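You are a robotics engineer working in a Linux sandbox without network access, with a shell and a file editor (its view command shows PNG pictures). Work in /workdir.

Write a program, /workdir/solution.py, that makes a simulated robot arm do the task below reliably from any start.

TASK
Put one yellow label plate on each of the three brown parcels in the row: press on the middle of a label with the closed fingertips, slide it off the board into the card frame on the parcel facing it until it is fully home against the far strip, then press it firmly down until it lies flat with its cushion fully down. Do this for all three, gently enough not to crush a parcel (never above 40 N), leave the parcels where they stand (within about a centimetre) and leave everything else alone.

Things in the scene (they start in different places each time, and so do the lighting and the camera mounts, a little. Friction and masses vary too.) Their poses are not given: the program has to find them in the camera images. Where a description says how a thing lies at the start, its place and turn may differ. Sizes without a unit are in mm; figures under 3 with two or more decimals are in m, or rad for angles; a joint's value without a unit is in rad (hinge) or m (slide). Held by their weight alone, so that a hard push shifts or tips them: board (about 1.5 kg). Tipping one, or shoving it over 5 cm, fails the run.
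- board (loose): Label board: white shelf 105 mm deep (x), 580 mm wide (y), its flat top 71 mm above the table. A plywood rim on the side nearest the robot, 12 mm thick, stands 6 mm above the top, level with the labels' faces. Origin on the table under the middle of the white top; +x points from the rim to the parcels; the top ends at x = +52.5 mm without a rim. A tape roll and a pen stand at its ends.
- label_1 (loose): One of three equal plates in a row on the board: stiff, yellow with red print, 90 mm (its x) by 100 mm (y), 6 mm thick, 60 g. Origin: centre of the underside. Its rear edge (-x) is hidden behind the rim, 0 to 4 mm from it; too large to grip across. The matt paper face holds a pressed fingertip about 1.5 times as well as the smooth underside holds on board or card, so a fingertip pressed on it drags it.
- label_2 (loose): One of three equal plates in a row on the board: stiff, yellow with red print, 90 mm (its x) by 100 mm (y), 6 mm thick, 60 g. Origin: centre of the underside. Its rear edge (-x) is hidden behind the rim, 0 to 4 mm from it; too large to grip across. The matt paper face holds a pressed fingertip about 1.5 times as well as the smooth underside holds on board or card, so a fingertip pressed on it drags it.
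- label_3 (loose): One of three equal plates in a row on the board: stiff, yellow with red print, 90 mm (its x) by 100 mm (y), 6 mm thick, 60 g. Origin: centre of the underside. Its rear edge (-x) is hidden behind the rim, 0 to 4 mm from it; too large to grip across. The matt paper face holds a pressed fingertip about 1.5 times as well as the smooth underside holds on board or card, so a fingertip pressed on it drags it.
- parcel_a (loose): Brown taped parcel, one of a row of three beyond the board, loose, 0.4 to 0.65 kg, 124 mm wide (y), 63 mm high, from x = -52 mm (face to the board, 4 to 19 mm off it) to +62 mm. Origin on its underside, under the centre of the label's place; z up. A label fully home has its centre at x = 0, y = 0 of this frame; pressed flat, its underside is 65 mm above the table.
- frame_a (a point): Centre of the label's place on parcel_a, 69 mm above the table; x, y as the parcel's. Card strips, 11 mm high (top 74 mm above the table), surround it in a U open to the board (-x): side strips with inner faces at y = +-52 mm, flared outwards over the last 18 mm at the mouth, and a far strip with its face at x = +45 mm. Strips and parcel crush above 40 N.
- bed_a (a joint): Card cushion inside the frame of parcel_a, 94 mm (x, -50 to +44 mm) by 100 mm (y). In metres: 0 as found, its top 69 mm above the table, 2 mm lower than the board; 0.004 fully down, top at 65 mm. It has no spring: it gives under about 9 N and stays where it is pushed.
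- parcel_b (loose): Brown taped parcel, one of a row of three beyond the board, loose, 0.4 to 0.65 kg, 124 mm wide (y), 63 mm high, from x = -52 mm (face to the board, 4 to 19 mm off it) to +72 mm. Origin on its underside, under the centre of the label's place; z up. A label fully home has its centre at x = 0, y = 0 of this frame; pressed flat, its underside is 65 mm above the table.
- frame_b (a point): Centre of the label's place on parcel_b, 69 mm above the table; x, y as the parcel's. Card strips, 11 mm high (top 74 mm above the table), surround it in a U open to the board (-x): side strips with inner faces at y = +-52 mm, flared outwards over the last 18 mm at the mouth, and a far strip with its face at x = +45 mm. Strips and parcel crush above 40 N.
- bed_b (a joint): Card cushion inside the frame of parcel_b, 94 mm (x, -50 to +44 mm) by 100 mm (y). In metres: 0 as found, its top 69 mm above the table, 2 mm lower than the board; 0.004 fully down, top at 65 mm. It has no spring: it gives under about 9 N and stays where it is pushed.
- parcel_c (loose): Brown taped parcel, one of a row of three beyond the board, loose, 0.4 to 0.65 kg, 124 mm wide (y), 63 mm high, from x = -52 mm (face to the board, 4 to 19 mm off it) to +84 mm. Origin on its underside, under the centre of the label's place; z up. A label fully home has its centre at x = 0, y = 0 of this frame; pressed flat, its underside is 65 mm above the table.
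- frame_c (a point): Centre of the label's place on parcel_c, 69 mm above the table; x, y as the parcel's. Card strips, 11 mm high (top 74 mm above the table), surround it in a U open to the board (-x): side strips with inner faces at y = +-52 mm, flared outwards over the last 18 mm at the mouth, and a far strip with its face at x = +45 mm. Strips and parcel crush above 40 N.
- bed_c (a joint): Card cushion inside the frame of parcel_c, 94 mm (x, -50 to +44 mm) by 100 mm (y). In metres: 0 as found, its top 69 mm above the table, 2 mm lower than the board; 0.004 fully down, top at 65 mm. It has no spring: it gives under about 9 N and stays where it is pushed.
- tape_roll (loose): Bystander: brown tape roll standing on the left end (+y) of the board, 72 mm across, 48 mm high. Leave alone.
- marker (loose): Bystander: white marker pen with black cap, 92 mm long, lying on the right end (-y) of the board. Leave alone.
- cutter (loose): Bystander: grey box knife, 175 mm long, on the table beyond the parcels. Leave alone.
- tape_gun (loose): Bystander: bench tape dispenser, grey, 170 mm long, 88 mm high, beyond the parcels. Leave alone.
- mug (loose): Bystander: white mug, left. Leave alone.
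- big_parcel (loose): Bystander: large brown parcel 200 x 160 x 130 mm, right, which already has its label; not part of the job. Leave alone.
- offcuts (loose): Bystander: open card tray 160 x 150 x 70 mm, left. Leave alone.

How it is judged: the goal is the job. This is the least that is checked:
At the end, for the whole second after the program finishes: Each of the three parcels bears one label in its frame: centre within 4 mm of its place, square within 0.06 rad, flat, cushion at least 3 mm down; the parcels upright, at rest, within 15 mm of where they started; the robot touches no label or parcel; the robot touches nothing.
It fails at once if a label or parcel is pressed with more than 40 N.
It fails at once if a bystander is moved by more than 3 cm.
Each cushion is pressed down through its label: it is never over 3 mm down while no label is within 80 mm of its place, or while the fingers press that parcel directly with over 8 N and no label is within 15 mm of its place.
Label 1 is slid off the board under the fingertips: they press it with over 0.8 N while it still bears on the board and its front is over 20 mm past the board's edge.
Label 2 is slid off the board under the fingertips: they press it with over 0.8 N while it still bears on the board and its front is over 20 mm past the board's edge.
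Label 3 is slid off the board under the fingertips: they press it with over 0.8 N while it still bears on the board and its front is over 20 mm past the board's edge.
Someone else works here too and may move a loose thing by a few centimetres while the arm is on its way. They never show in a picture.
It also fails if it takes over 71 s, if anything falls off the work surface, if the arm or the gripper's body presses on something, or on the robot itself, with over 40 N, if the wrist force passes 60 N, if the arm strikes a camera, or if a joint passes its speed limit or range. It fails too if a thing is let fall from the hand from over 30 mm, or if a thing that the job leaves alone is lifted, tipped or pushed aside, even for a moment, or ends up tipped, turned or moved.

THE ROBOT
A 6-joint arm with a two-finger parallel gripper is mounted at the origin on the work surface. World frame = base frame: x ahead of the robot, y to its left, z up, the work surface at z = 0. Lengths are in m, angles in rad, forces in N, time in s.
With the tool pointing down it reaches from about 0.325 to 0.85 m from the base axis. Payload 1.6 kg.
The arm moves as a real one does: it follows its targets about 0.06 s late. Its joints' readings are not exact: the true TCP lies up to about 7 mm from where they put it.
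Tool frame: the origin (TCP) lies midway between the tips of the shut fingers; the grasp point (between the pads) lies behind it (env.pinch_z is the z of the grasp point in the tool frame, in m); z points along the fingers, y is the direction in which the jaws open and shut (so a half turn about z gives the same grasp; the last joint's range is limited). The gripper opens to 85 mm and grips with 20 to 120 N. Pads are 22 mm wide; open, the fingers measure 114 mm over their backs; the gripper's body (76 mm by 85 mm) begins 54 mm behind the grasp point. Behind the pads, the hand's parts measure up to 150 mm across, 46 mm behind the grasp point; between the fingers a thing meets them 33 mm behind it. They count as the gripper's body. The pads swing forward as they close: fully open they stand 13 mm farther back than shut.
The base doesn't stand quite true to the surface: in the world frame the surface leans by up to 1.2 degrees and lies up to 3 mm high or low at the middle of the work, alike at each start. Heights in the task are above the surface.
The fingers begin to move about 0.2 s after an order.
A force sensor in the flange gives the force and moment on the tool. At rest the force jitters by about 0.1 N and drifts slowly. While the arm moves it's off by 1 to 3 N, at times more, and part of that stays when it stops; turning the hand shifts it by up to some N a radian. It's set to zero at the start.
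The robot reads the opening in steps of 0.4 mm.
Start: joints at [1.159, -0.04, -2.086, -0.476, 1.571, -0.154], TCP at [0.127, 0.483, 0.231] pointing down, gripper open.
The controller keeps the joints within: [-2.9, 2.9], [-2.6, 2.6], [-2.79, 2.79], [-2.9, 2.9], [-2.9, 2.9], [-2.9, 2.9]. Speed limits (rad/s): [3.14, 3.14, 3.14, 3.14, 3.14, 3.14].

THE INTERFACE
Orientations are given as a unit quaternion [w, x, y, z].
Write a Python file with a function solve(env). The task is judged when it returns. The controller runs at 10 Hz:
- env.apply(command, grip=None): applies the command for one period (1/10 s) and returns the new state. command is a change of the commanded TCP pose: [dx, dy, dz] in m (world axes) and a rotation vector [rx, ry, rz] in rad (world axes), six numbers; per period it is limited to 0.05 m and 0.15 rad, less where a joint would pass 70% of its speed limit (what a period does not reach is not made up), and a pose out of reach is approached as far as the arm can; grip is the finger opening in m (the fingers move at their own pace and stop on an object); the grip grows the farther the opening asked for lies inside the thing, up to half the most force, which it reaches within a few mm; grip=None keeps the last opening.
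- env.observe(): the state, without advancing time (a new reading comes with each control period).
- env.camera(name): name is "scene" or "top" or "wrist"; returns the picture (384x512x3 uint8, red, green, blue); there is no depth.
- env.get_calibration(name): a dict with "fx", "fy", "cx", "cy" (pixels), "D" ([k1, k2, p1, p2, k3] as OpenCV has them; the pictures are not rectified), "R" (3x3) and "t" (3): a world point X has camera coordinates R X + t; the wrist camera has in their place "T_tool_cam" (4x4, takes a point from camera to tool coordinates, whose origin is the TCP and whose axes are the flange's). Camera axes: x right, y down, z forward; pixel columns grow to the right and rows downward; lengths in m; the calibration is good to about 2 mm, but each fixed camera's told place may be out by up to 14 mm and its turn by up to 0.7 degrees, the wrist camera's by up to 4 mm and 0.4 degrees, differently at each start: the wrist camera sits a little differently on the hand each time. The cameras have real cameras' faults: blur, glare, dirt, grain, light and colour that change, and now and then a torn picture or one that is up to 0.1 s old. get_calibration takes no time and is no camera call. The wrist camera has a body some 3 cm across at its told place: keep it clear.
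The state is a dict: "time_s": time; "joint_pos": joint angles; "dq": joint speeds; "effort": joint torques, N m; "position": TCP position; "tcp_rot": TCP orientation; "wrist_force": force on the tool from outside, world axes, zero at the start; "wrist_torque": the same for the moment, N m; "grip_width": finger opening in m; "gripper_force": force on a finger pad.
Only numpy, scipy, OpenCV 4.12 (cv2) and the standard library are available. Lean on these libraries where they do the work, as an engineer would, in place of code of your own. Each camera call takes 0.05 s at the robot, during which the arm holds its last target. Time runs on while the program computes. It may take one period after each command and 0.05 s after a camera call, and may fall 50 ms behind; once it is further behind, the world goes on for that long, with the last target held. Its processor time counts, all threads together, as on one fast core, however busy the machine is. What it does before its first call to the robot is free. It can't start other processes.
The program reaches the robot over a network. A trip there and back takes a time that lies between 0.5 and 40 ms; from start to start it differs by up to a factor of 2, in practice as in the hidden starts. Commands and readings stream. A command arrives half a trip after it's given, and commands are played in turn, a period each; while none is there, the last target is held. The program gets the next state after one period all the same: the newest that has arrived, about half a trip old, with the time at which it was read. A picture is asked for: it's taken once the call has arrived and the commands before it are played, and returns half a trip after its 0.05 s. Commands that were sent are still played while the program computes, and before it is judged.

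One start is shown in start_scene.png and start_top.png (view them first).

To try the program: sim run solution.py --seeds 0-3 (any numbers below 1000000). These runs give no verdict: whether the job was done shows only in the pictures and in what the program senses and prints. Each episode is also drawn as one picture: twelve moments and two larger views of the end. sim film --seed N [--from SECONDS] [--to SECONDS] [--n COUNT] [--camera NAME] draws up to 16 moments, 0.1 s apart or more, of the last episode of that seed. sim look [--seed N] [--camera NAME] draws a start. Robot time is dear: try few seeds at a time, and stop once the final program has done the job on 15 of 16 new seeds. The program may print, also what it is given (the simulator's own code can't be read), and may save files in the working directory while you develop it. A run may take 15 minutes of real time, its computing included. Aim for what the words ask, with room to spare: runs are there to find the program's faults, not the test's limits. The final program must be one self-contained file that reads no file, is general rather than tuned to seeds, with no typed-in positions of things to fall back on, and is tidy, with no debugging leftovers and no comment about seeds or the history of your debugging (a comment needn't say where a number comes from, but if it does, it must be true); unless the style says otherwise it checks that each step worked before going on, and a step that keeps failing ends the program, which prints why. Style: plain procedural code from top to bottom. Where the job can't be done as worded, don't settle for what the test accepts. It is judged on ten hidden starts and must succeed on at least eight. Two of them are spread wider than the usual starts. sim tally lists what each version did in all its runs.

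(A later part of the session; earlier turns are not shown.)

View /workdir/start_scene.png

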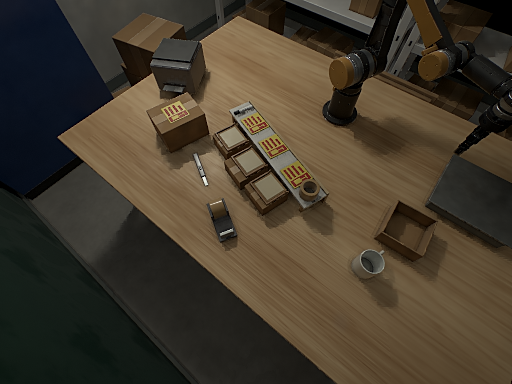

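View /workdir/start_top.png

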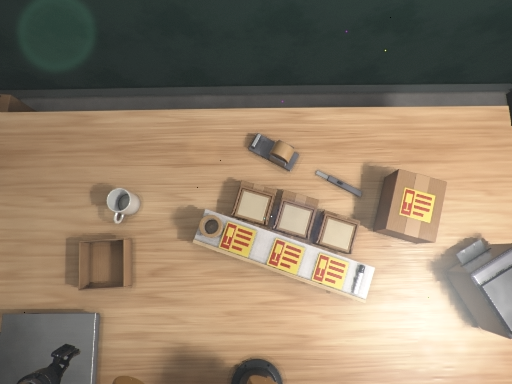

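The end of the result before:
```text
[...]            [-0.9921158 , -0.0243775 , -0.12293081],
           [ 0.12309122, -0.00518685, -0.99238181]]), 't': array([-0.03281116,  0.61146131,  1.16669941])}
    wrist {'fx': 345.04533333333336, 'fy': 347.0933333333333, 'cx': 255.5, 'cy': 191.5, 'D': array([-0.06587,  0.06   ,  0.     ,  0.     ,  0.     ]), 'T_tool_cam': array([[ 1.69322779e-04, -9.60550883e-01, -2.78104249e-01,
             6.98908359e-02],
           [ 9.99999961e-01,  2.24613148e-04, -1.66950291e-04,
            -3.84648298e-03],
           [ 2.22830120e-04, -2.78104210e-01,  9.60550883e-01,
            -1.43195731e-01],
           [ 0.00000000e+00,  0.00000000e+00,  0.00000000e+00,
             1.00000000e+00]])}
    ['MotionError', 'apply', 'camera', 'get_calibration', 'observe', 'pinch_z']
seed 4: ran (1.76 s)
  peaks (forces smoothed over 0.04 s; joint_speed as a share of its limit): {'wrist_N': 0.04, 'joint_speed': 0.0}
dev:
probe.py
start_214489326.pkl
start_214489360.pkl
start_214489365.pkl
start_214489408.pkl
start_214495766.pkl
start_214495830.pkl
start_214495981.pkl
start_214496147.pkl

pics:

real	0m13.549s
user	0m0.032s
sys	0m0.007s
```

```bash
cd /workdir; cat > dev/m.py <<'E'
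import pickle,glob,cv2,numpy as np
ims=[pickle.load(open(f,'rb')) for f in sorted(glob.glob('dev/start_*.pkl'))]
L=[d['top'][1][0] for d in ims]+[ims[0]['wrist'][1][0]]
cv2.imwrite('dev/m.png',np.vstack([np.hstack(L[i:i+3]) for i in (0,3,6)])[...,::-1])
E
python3 dev/m.py
```

View /workdir/dev/m.png

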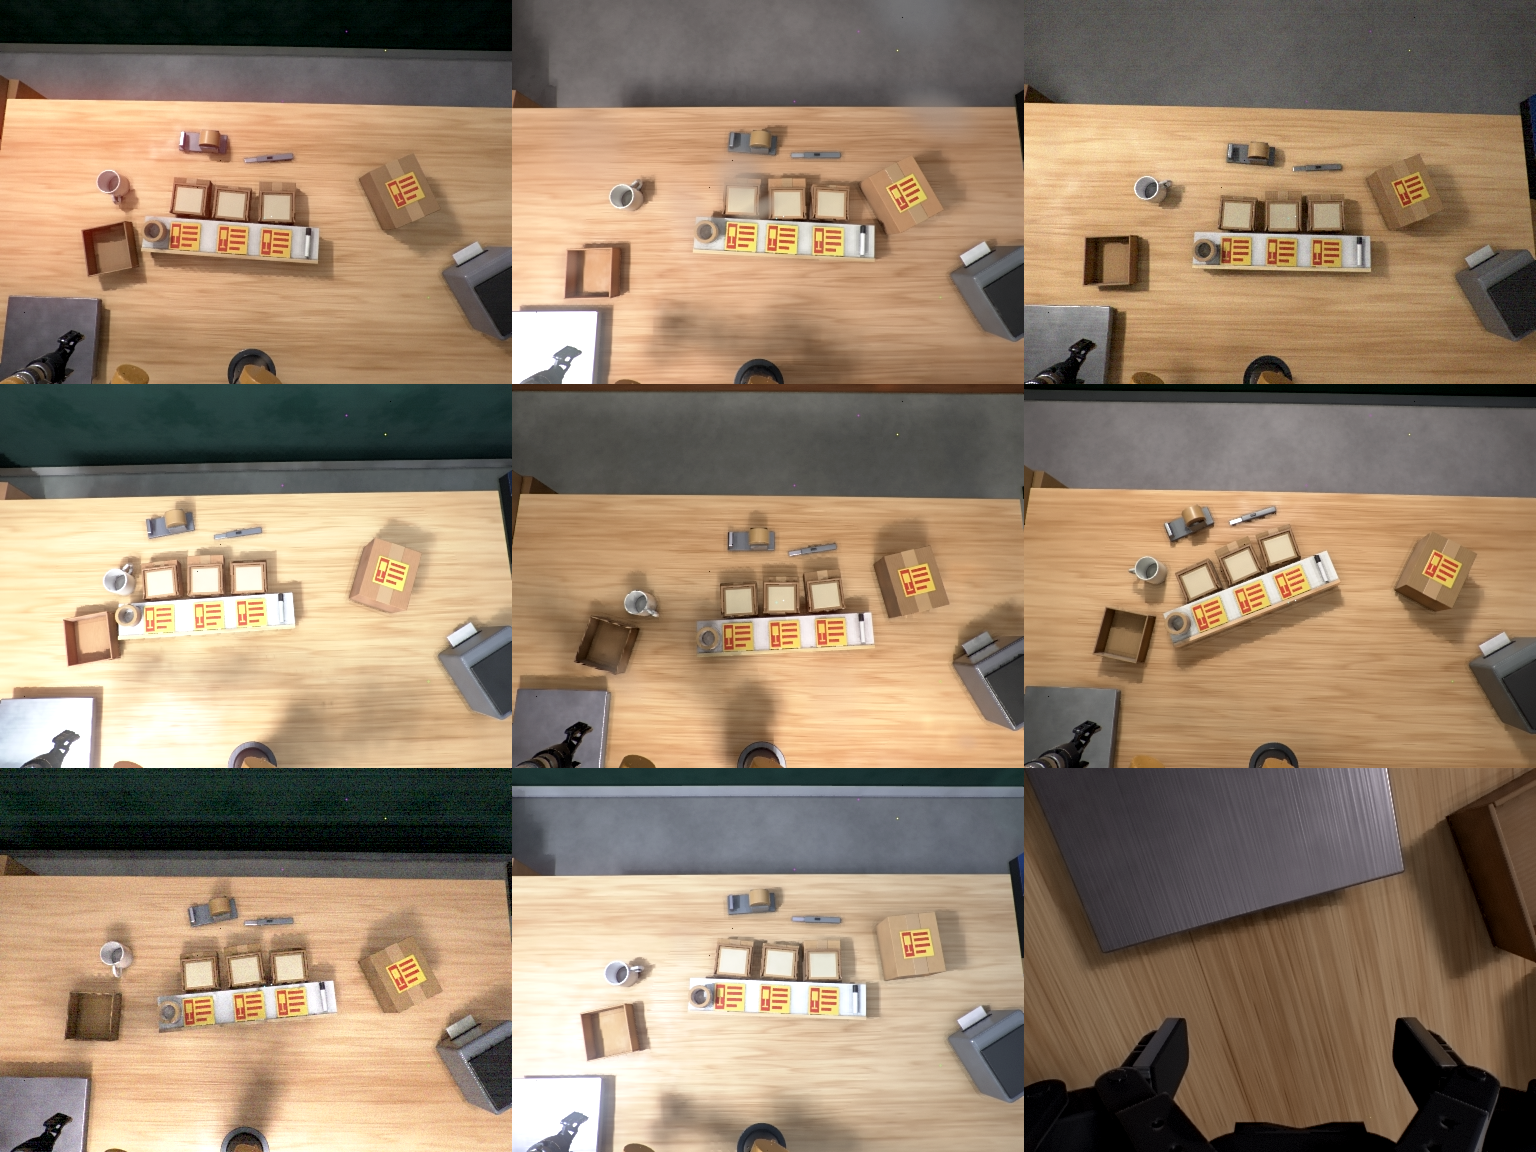

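```bash
cd /workdir; cat > dev/m.py <<'E'
import pickle,glob,cv2,numpy as np
ims=[pickle.load(open(f,'rb')) for f in sorted(glob.glob('dev/start_*.pkl'))]
L=[]
for d in ims:
    c,im=d['top']; im=np.median(im,0).astype(np.uint8)
    K=np.array([[c['fx'],0,c['cx']],[0,c['fy'],c['cy']],[0,0,1]])
    X,Y=np.meshgrid(np.arange(.75,.3,-.002),np.arange(.4,-.6,-.002),indexing='ij')
    P=np.stack([X,Y,X*0+.077],-1).reshape(-1,3)
    uv=cv2.projectPoints(P,cv2.Rodrigues(c['R'])[0],c['t'],K,c['D'])[0].reshape(*X.shape,2).astype(np.float32)
    r=cv2.remap(im,uv,None,cv2.INTER_CUBIC)
    lab=cv2.cvtColor(r,cv2.COLOR_RGB2LAB).astype(float)
    ch=np.hypot(lab[...,1]-128,lab[...,2]-128)
    L.append(np.hstack([r,np.dstack([np.clip(ch*3,0,255).astype(np.uint8)]*3)]))
cv2.imwrite('dev/m.png',np.vstack([np.hstack(L[i:i+2]) for i in (0,2,4,6)])[...,::-1])
E
python3 dev/m.py
```

View /workdir/dev/m.png

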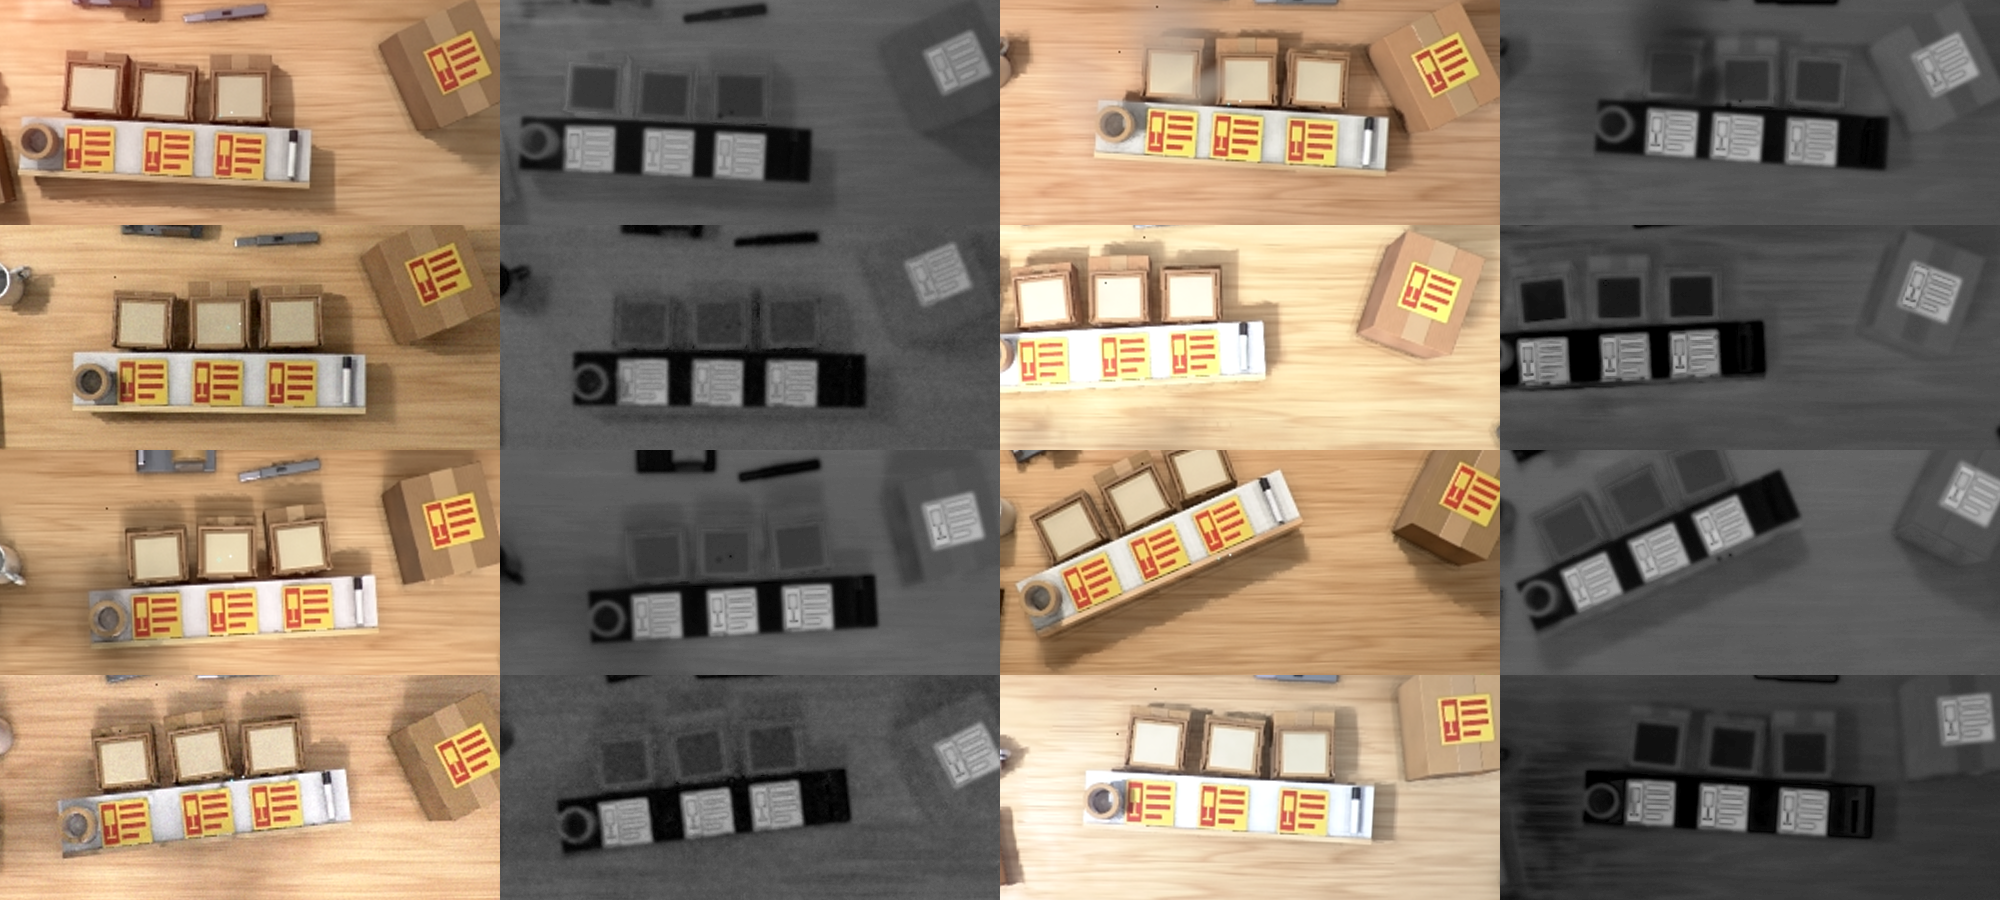

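```bash
cd /workdir; cat > dev/probe2.py <<'E'
import numpy as np, cv2, pickle, time, itertools
from scipy.spatial.transform import Rotation as Rot
def coarse(env):
    c=env.get_calibration('top'); im=env.camera('top')
    K=np.array([[c['fx'],0,c['cx']],[0,c['fy'],c['cy']],[0,0,1]])
    X,Y=np.meshgrid(np.arange(.2,.85,.004),np.arange(-.6,.6,.004),indexing='ij')
    P=np.stack([X,Y,X*0+.077],-1).reshape(-1,3)
    uv=cv2.projectPoints(P,cv2.Rodrigues(c['R'])[0],c['t'],K,c['D'])[0].reshape(*X.shape,2).astype(np.float32)
    r=cv2.remap(im,uv,None,cv2.INTER_LINEAR)
    lab=cv2.cvtColor(r,cv2.COLOR_RGB2LAB).astype(np.float32)
    ch=np.hypot(lab[...,1]-128,lab[...,2]-128)
    s=cv2.GaussianBlur(ch,(0,0),7)-cv2.GaussianBlur(ch,(0,0),12)
    pk=[]
    for i in range(6):
        _,v,_,(j,k)=cv2.minMaxLoc(s); pk.append((v,np.array([X[k,j],Y[k,j]]))); cv2.circle(s,(j,k),20,-99,-1)
    best=None
    for t in itertools.combinations(pk,3):
        p=sorted([a[1] for a in t],key=lambda p:-p[1])
        if all(.09<np.linalg.norm(p[i]-p[i+1])<.2 for i in (0,1)):
            v=sum(a[0] for a in t)
            if best is None or v>best[0]: best=(v,p)
    return best[1]
def solve(env):
    s=env.observe()
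    rot=lambda s:Rot.from_quat(s['tcp_rot'],scalar_first=True)
    cmd=[s['position'].copy(),rot(s)]
    log=[]; shots=[]
    def step(p,R):
        s=env.apply(np.r_[p-cmd[0],(R*cmd[1].inv()).as_rotvec()],grip=0.0); cmd[:]=[p.copy(),R]; log.append((p.copy(),s)); return s
    def move(p,R,T):
        p0,R0=cmd; n=int(T*10); rv=(R*R0.inv()).as_rotvec()
        for i in range(1,n+1):
            u=.5-.5*np.cos(np.pi*i/n); step(p0+u*(p-p0),Rot.from_rotvec(u*rv)*R0)
    def shot(tag):
        for i in range(3): s=step(*cmd)
        im=env.camera('wrist'); shots.append((tag,im,env.observe()))
        print(tag,s['time_s'],np.round((s['position']-cmd[0])*1e3,2),np.round((rot(s)*cmd[1].inv()).as_rotvec(),4),s['wrist_force'].round(2),s['grip_width'])
    L=coarse(env); d=L[0]-L[2]; yaw=np.arctan2(d[1],d[0])-np.pi/2
    print(L,yaw)
    R=Rot.from_euler('z',yaw)*Rot.from_euler('x',np.pi)
    for k,p in enumerate(L):
        move(np.r_[p,.2 if k==0 else .15],R,2.5 if k==0 else 1); shot('hi')
        move(np.r_[p,.125],R,.6); shot('mid')
        move(np.r_[p,.1],R,.6); shot('lo')
        f0=env.observe()['wrist_force']
        for i in range(60):
            s=step(cmd[0]-[0,0,.0007],R); f=s['wrist_force']-f0
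            if k==1: print(round(cmd[0][2]*1e3,2),(s['position']*1e3).round(2),f.round(2))
            if f[2]>3: break
        for i in range(4):
            s=step(*cmd); print(' h',round(cmd[0][2]*1e3,2),(s['position']*1e3).round(2),(s['wrist_force']-f0).round(2))
        shot('touch')
        for i in range(8):
            s=step(cmd[0]+[0,0,.0002],R)
            if k==1: print(' u',round(cmd[0][2]*1e3,2),(s['position']*1e3).round(2),(s['wrist_force']-f0).round(2))
        move(np.r_[p,.15],R,.6)
    pickle.dump(dict(cal=env.get_calibration('wrist'),shots=shots,log=log),open('/workdir/dev/p2_%d.pkl'%(L[0][1]*1e3),'wb'))
E
time sim run dev/probe2.py --seeds 0-1; ls dev pics
```

```text
seed 0: ran (26.26 s, 0.09 s of it while the program computed)
  peaks (forces smoothed over 0.04 s; joint_speed as a share of its limit): {'wrist_N': 8.37, 'joint_speed': 0.27}
  printed:
    [array([0.484, 0.06 ]), array([ 0.476, -0.076]), array([ 0.468, -0.228])] -0.05549850524571687
    hi 2.9417 [1.42 0.81 2.55] [-0.0033 -0.0059 -0.0015] [ 5.42 -6.18 -0.12] 0.0
    mid 3.8917 [1.91 0.84 2.81] [-0.0032 -0.0067 -0.0015] [ 5.46 -6.46 -0.02] 0.0
    lo 4.8417 [1.48 0.96 2.48] [-0.0031 -0.0059 -0.0013] [ 5.28 -6.27  0.5 ] 0.0
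     h 81.8 [486.07  61.02  85.07] [-2.26  0.06  6.45]
     h 81.8 [486.07  61.02  85.08] [-2.26  0.03  6.42]
     h 81.8 [486.07  61.02  85.08] [-2.03  0.25  6.29]
     h 81.8 [486.07  61.02  85.08] [-2.32  0.23  6.16]
    touch 8.2 [2.07 1.02 3.28] [-0.0031 -0.0081 -0.0012] [ 3.32 -6.3   6.47] 0.0
    hi 10.95 [1.22 0.57 2.52] [-0.0033 -0.0056 -0.0021] [ 5.37 -6.03  0.15] 0.0
    mid 11.9 [1.59 1.02 2.56] [-0.003  -0.0061 -0.0011] [ 5.72 -6.43  0.29] 0.0
    lo 12.85 [1.47 1.08 2.46] [-0.0029 -0.0059 -0.0011] [ 5.48 -6.3   0.36] 0.0
    99.3 [477.64 -74.97 102.39] [ 0.08 -0.4  -0.11]
    98.6 [477.59 -74.96 101.66] [ 0.03 -0.06 -0.42]
    97.9 [477.56 -74.95 100.89] [-0.13 -0.23  0.13]
    97.2 [477.53 -74.94 100.14] [-0.19 -0.73 -0.63]
    96.5 [477.51 -74.93  99.4 ] [-0.54 -0.4  -0.11]
    95.8 [477.51 -74.93  98.7 ] [-0.59 -0.21 -0.17]
    95.1 [477.5  -74.93  97.98] [-0.55 -0.4  -0.2 ]
    94.4 [477.5  -74.93  97.28] [-0.22 -0.47 -0.25]
    93.7 [477.5  -74.93  96.58] [-0.42 -0.63 -0.02]
    93.0 [477.5  -74.93  95.88] [-0.52 -0.32  0.08]
    92.3 [477.5  -74.93  95.17] [-0.36 -0.01  0.14]
    91.6 [477.5  -74.93  94.47] [-0.59 -0.06  0.34]
    90.9 [477.5  -74.93  93.77] [-0.25 -0.15 -0.12]
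    90.2 [477.5  -74.93  93.07] [-0.3  -0.12 -0.03]
    89.5 [477.5  -74.93  92.37] [-0.1  -0.64 -0.26]
    88.8 [477.5  -74.93  91.67] [-0.28 -0.17  0.02]
    88.1 [477.5  -74.93  90.97] [-0.28 -0.21 -0.05]
    87.4 [477.5  -74.93  90.27] [-0.19 -0.51 -0.19]
    86.7 [477.5  -74.93  89.58] [-0.34 -0.51 -0.24]
    86.0 [477.5  -74.93  88.87] [-0.46 -0.62 -0.24]
    85.3 [477.5  -74.93  88.17] [-0.43 -0.47 -0.36]
    84.6 [477.5  -74.93  87.47] [-0.21 -0.09  0.1 ]
    83.9 [477.5  -74.93  86.78] [-0.58 -0.68  0.15]
    83.2 [477.98 -75.08  86.66] [-2.71  0.28  6.36]
     h 83.2 [478.2  -75.15  86.65] [-3.04  0.49  7.18]
     h 83.2 [478.2  -75.16  86.64] [-2.87  0.28  7.01]
     h 83.2 [478.2  -75.15  86.65] [-3.13  0.11  7.32]
     h 83.2 [478.2  -75.16  86.65] [-3.19  0.45  7.24]
    touch 16.0 [2.2  0.85 3.45] [-0.0038 -0.0085 -0.0011] [ 2.8 -5.6  7.7] -0.0
     u 83.4 [478.2  -75.15  86.65] [-3.11  0.38  7.1 ]
     u 83.6 [478.2  -75.16  86.65] [-2.99  0.47  7.02]
     u 83.8 [478.2  -75.16  86.65] [-3.    0.59  7.17]
     u 84.0 [478.19 -75.15  86.64] [-2.56  0.36  7.76]
     u 84.2 [478.15 -75.13  86.66] [ 0.02 -0.14  5.85]
     u 84.4 [478.06 -75.1   86.68] [ 1.49 -0.85  4.27]
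     u 84.6 [477.73 -75.    86.69] [ 1.1  -0.57  3.65]
     u 84.8 [477.37 -74.89  86.71] [ 0.82 -0.56  2.19]
    hi 18.75 [1.17 0.6  2.56] [-0.0033 -0.0057 -0.002 ] [ 5.48 -6.07  0.15] 0.0
    mid 19.7083 [1.56 0.99 2.54] [-0.0031 -0.006  -0.0011] [ 5.46 -6.21  0.69] 0.0
    lo 20.6583 [1.49 1.09 2.45] [-0.0029 -0.0059 -0.001 ] [ 5.61 -6.53  0.19] 0.0
     h 85.3 [ 470.09 -227.31   88.75] [-2.53  2.01  6.87]
     h 85.3 [ 470.08 -227.31   88.75] [-2.47  2.01  6.96]
     h 85.3 [ 470.08 -227.31   88.75] [-2.36  1.82  6.88]
     h 85.3 [ 470.08 -227.31   88.75] [-2.32  1.83  6.78]
    touch 23.5083 [2.08 0.69 3.45] [-0.0044 -0.0081 -0.001 ] [ 3.41 -4.56  7.19] -0.0
seed 1: ran (27.36 s, 0.09 s of it while the program computed)
  peaks (forces smoothed over 0.04 s; joint_speed as a share of its limit): {'wrist_N': 9.95, 'joint_speed': 0.19}
  printed:
    [array([0.48 , 0.316]), array([0.488, 0.152]), array([0.496, 0.008])] 0.0519013984581731
    hi 2.9417 [1.57 1.04 2.66] [-0.0023 -0.0067 -0.0012] [-5.99  0.34 -0.02] 0.0
    mid 3.8917 [1.67 1.32 2.71] [-0.0013 -0.0061 -0.0013] [-5.34  0.3   0.04] 0.0
    lo 4.8417 [1.47 1.04 2.47] [-0.0023 -0.0062 -0.0012] [-5.31  0.07  0.3 ] 0.0
     h 79.7 [481.94 317.26  83.01] [-1.63 -0.99  5.43]
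     h 79.7 [481.94 317.26  83.01] [-1.6  -0.86  5.65]
     h 79.7 [481.93 317.25  83.  ] [-1.6  -1.08  5.59]
     h 79.7 [481.94 317.26  83.01] [-1.46 -0.88  5.36]
    touch 8.5 [1.93 1.26 3.31] [-0.0017 -0.008  -0.0012] [-6.74 -0.8   6.19] 0.0
    hi 11.25 [1.73 0.22 2.61] [-0.0029 -0.0063 -0.0026] [-5.13  0.47  0.02] 0.0
    mid 12.2 [1.48 1.03 2.53] [-0.0024 -0.0063 -0.0011] [-5.07  0.07  0.08] 0.0
    lo 13.15 [1.45 1.07 2.46] [-0.0023 -0.0062 -0.0011] [-5.28 -0.01  0.31] 0.0
    99.3 [489.63 153.11 102.4 ] [0.1  0.55 0.27]
    98.6 [489.57 153.09 101.66] [0.08 0.03 0.1 ]
    97.9 [489.53 153.09 100.9 ] [-0.09  0.32  0.19]
    97.2 [489.51 153.09 100.15] [0.11 0.15 0.04]
    96.5 [489.49 153.08  99.41] [-0.04  0.27 -0.39]
    95.8 [489.49 153.08  98.7 ] [ 0.23  0.28 -0.25]
    95.1 [489.48 153.08  97.99] [ 0.04  0.55 -0.27]
    94.4 [489.48 153.08  97.28] [ 0.13  0.34 -0.13]
    93.7 [489.48 153.08  96.58] [-0.3   0.57  0.02]
    93.0 [489.48 153.08  95.88] [0.25 0.47 0.09]
    92.3 [489.47 153.09  95.18] [ 0.    0.31 -0.04]
    91.6 [489.48 153.08  94.48] [-0.2   0.36  0.04]
    90.9 [489.47 153.08  93.78] [-0.38  0.66 -0.53]
    90.2 [489.47 153.08  93.08] [ 0.08  0.49 -0.27]
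    89.5 [489.48 153.08  92.38] [ 0.33  0.42 -0.06]
    88.8 [489.48 153.08  91.68] [-0.05  0.38 -0.16]
    88.1 [489.48 153.08  90.98] [-0.08  0.49 -0.11]
    87.4 [489.48 153.08  90.28] [0.08 0.03 0.06]
    86.7 [489.47 153.08  89.58] [-0.14 -0.36  0.13]
    86.0 [489.48 153.08  88.87] [-0.01 -0.11 -0.27]
    85.3 [489.48 153.08  88.18] [-0.42  0.37 -0.42]
    84.6 [489.48 153.08  87.48] [ 0.23  0.23 -0.09]
    83.9 [489.47 153.08  86.78] [ 0.16 -0.01 -0.24]
    83.2 [489.47 153.08  86.07] [-0.18 -0.08 -0.27]
    82.5 [489.48 153.08  85.38] [-0.21 -0.24 -0.41]
    81.8 [489.48 153.08  84.68] [-0.06  0.25 -0.48]
    81.1 [489.68 153.13  84.23] [-1.36  0.15  2.93]
    80.4 [490.17 153.26  84.16] [-3.14 -0.77  8.  ]
     h 80.4 [490.37 153.31  84.15] [-3.42 -0.57  8.99]
     h 80.4 [490.37 153.32  84.16] [-3.83 -0.62  8.73]
     h 80.4 [490.38 153.32  84.16] [-3.65 -0.54  8.72]
     h 80.4 [490.37 153.32  84.16] [-3.43 -0.79  8.72]
    touch 16.7 [2.38 1.31 3.76] [-0.0018 -0.0097 -0.0018] [-9.13 -0.73  9.22] 0.0
     u 80.6 [490.37 153.31  84.16] [-3.79 -0.6   8.86]
     u 80.8 [490.37 153.32  84.16] [-3.87 -0.83  8.83]
     u 81.0 [490.37 153.32  84.16] [-3.63 -0.67  8.93]
     u 81.2 [490.37 153.32  84.15] [-3.11 -0.53  9.17]
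     u 81.4 [490.34 153.31  84.15] [-1.68 -0.22  8.84]
     u 81.6 [490.3  153.29  84.18] [0.83 0.46 6.1 ]
     u 81.8 [490.2  153.27  84.2 ] [1.64 0.73 5.52]
     u 82.0 [490.04 153.24  84.2 ] [1.56 0.46 4.54]
    hi 19.45 [1.53 0.34 2.74] [-0.0029 -0.0064 -0.0022] [-5.1   0.02  0.17] 0.0
    mid 20.4083 [1.48 0.97 2.51] [-0.0024 -0.0062 -0.0011] [-5.2   0.02  0.19] 0.0
    lo 21.3583 [1.47 1.09 2.46] [-0.0023 -0.0062 -0.0009] [-5.05  0.    0.07] 0.0
     h 82.5 [497.88   9.05  85.55] [-2.    0.57  5.11]
     h 82.5 [497.88   9.04  85.55] [-1.9   0.73  4.79]
     h 82.5 [497.88   9.05  85.54] [-2.37  0.57  5.95]
     h 82.5 [497.88   9.04  85.54] [-2.31  0.67  5.96]
    touch 24.6083 [1.88 1.05 3.04] [-0.0025 -0.0077 -0.0011] [-7.04  0.49  6.3 ] -0.0
seed 0 drawn, picture: /workdir/pics/film_10_0.png
seed 1 drawn, picture: /workdir/pics/film_10_1.png
2 run
dev:
m.png
m.py
p2_316.pkl
p2_60.pkl
probe.py
probe2.py
start_214489326.pkl
start_214489360.pkl
start_214489365.pkl
start_214489408.pkl
start_214495766.pkl
start_214495830.pkl
start_214495981.pkl
start_214496147.pkl

pics:
film_10_0.png
film_10_1.png

real	0m35.915s
user	0m0.034s
sys	0m0.004s
```

```bash
cd /workdir; cat > dev/m.py <<'E'
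import pickle,glob,cv2,numpy as np
L=[]
for f,ks in (('dev/p2_60.pkl',(0,1,3,4,6,7)),('dev/p2_316.pkl',(0,1,3,8,9,11))):
    d=pickle.load(open(f,'rb'))
    L+=[d['shots'][k][1] for k in ks]
cv2.imwrite('dev/m.png',np.vstack([np.hstack(L[i:i+3]) for i in (0,3,6,9)])[...,::-1])
cv2.imwrite('dev/n.png',cv2.resize(L[3],None,fx=3,fy=3,interpolation=cv2.INTER_CUBIC)[...,::-1])
E
python3 dev/m.py
```

View /workdir/dev/m.png

View /workdir/dev/n.png

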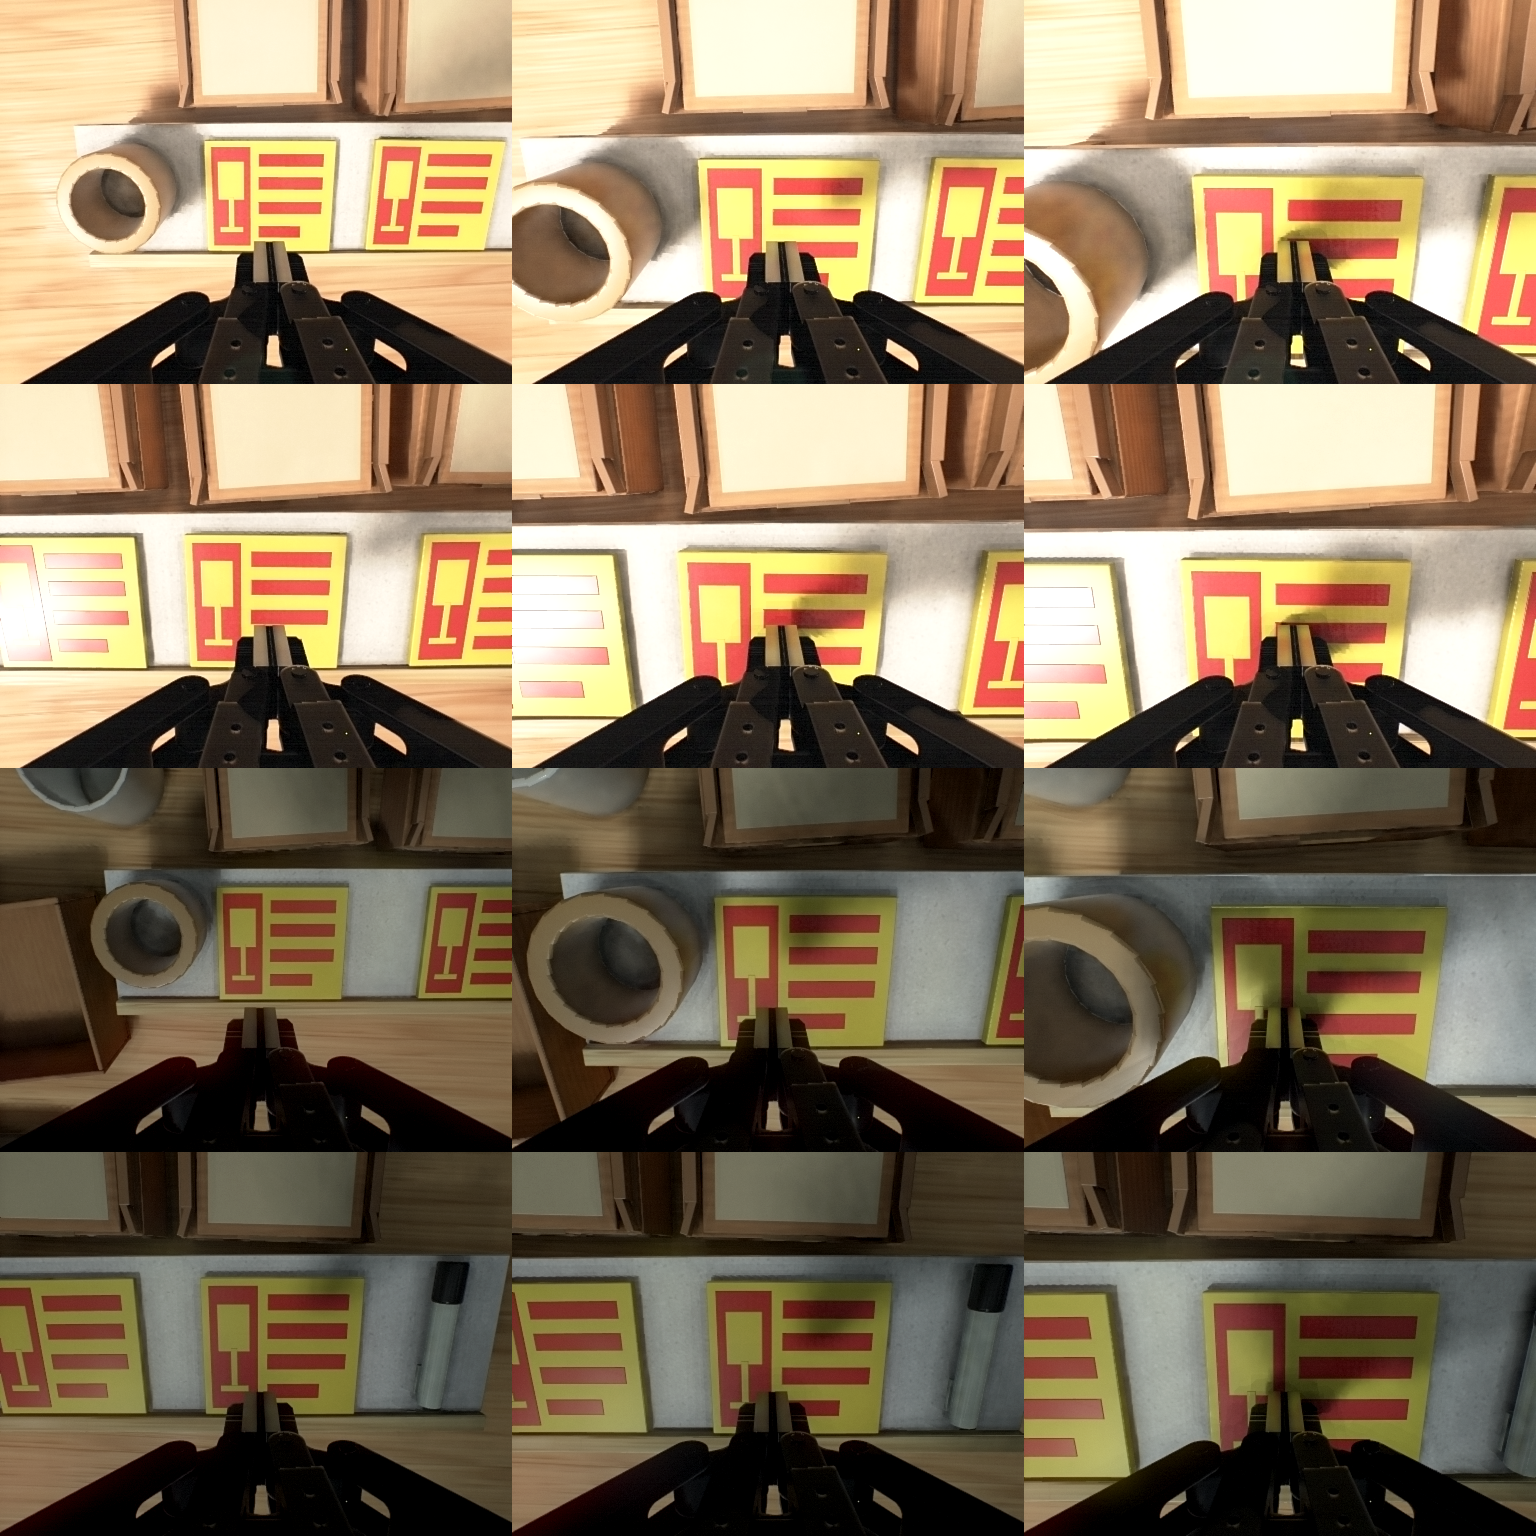

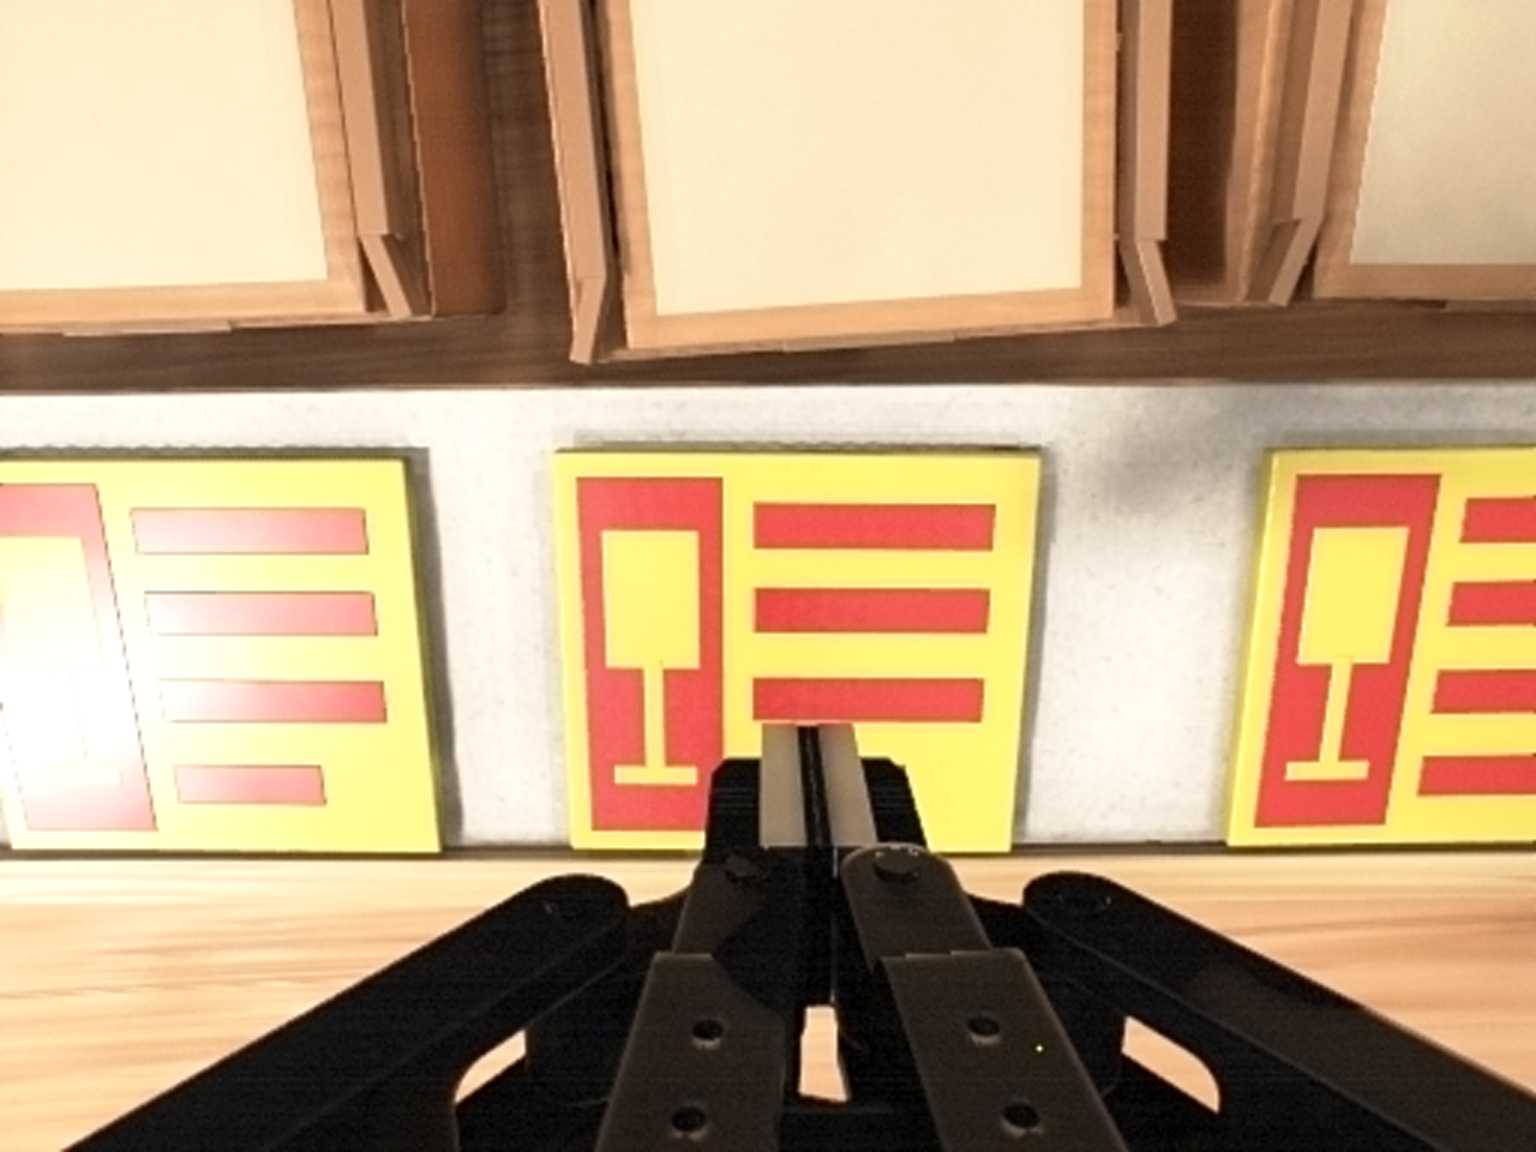

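```bash
cd /workdir; python3 - <<'E'
s=open('dev/probe2.py').read()
a=s.index("    for k,p in enumerate(L):"); b=s.index("    pickle.dump")
s=s[:a]+'''    u=np.array([np.cos(yaw),np.sin(yaw)])
    for k,p in enumerate(L):
        move(np.r_[p+.055*u,.25],R,2.5 if k==0 else 1); shot('view')
        if k==1:
            move(np.r_[p+.085*u,.12],R,1); shot('frame')
            move(np.r_[p-.05*u,.12],R,1); shot('label')
'''+s[b:].replace("p2_%d.pkl'%(L[0][1]*1e3)","p3_%d_%d.pkl'%(L[0][0]*1e3,L[0][1]*1e3)").replace("log=log","log=log,L=L,yaw=yaw")
s=s.replace("        print(tag","        0 and print(tag")
open('dev/probe3.py','w').write(s)
E
sim run dev/probe3.py --seeds 2-7
cat > dev/m.py <<'E'
import pickle,glob,cv2,numpy as np
L=[np.hstack([pickle.load(open(f,'rb'))['shots'][k][1] for k in (0,1,2,3)]) for f in sorted(glob.glob('dev/p3*.pkl'))]
cv2.imwrite('dev/m.png',cv2.resize(np.vstack(L),None,fx=.8,fy=.8,interpolation=cv2.INTER_AREA)[...,::-1])
E
python3 dev/m.py
```

View /workdir/dev/m.png

```text
seed 2: ran (9.66 s, 0.05 s of it while the program computed)
  peaks (forces smoothed over 0.04 s; joint_speed as a share of its limit): {'wrist_N': 1.56, 'joint_speed': 0.29}
  printed:
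    [array([0.436, 0.112]), array([ 0.436, -0.036]), array([ 0.436, -0.184])] 0.0
seed 3: ran (9.67 s, 0.06 s of it while the program computed)
  peaks (forces smoothed over 0.04 s; joint_speed as a share of its limit): {'wrist_N': 1.42, 'joint_speed': 0.25}
  printed:
    [array([0.452, 0.22 ]), array([0.444, 0.064]), array([ 0.44, -0.08])] -0.03997868712328989
seed 4: ran (9.67 s, 0.07 s of it while the program computed)
  peaks (forces smoothed over 0.04 s; joint_speed as a share of its limit): {'wrist_N': 1.52, 'joint_speed': 0.31}
  printed:
    [array([0.42 , 0.088]), array([ 0.428, -0.064]), array([ 0.436, -0.216])] 0.05258306161094173
seed 5: ran (9.67 s, 0.07 s of it while the program computed)
  peaks (forces smoothed over 0.04 s; joint_speed as a share of its limit): {'wrist_N': 1.66, 'joint_speed': 0.29}
  printed:
    [array([0.496, 0.1  ]), array([ 0.488, -0.048]), array([ 0.476, -0.208])] -0.06484402755320673
seed 6: ran (9.67 s, 0.06 s of it while the program computed)
  peaks (forces smoothed over 0.04 s; joint_speed as a share of its limit): {'wrist_N': 1.65, 'joint_speed': 0.3}
  printed:
    [array([0.456, 0.148]), array([ 0.476, -0.012]), array([ 0.488, -0.156])] 0.10487693873023396
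seed 7: ran (9.67 s, 0.06 s of it while the program computed)
  peaks (forces smoothed over 0.04 s; joint_speed as a share of its limit): {'wrist_N': 1.55, 'joint_speed': 0.33}
  printed:
    [array([0.484, 0.216]), array([0.544, 0.084]), array([ 0.6  , -0.048])] 0.4139990026121998
seed 2 drawn, picture: /workdir/pics/film_16_2.png
seed 3 drawn, picture: /workdir/pics/film_16_3.png
seed 4 drawn, picture: /workdir/pics/film_16_4.png
seed 5 drawn, picture: /workdir/pics/film_16_5.png
seed 6 drawn, picture: /workdir/pics/film_16_6.png
seed 7 drawn, picture: /workdir/pics/film_16_7.png
6 run
```

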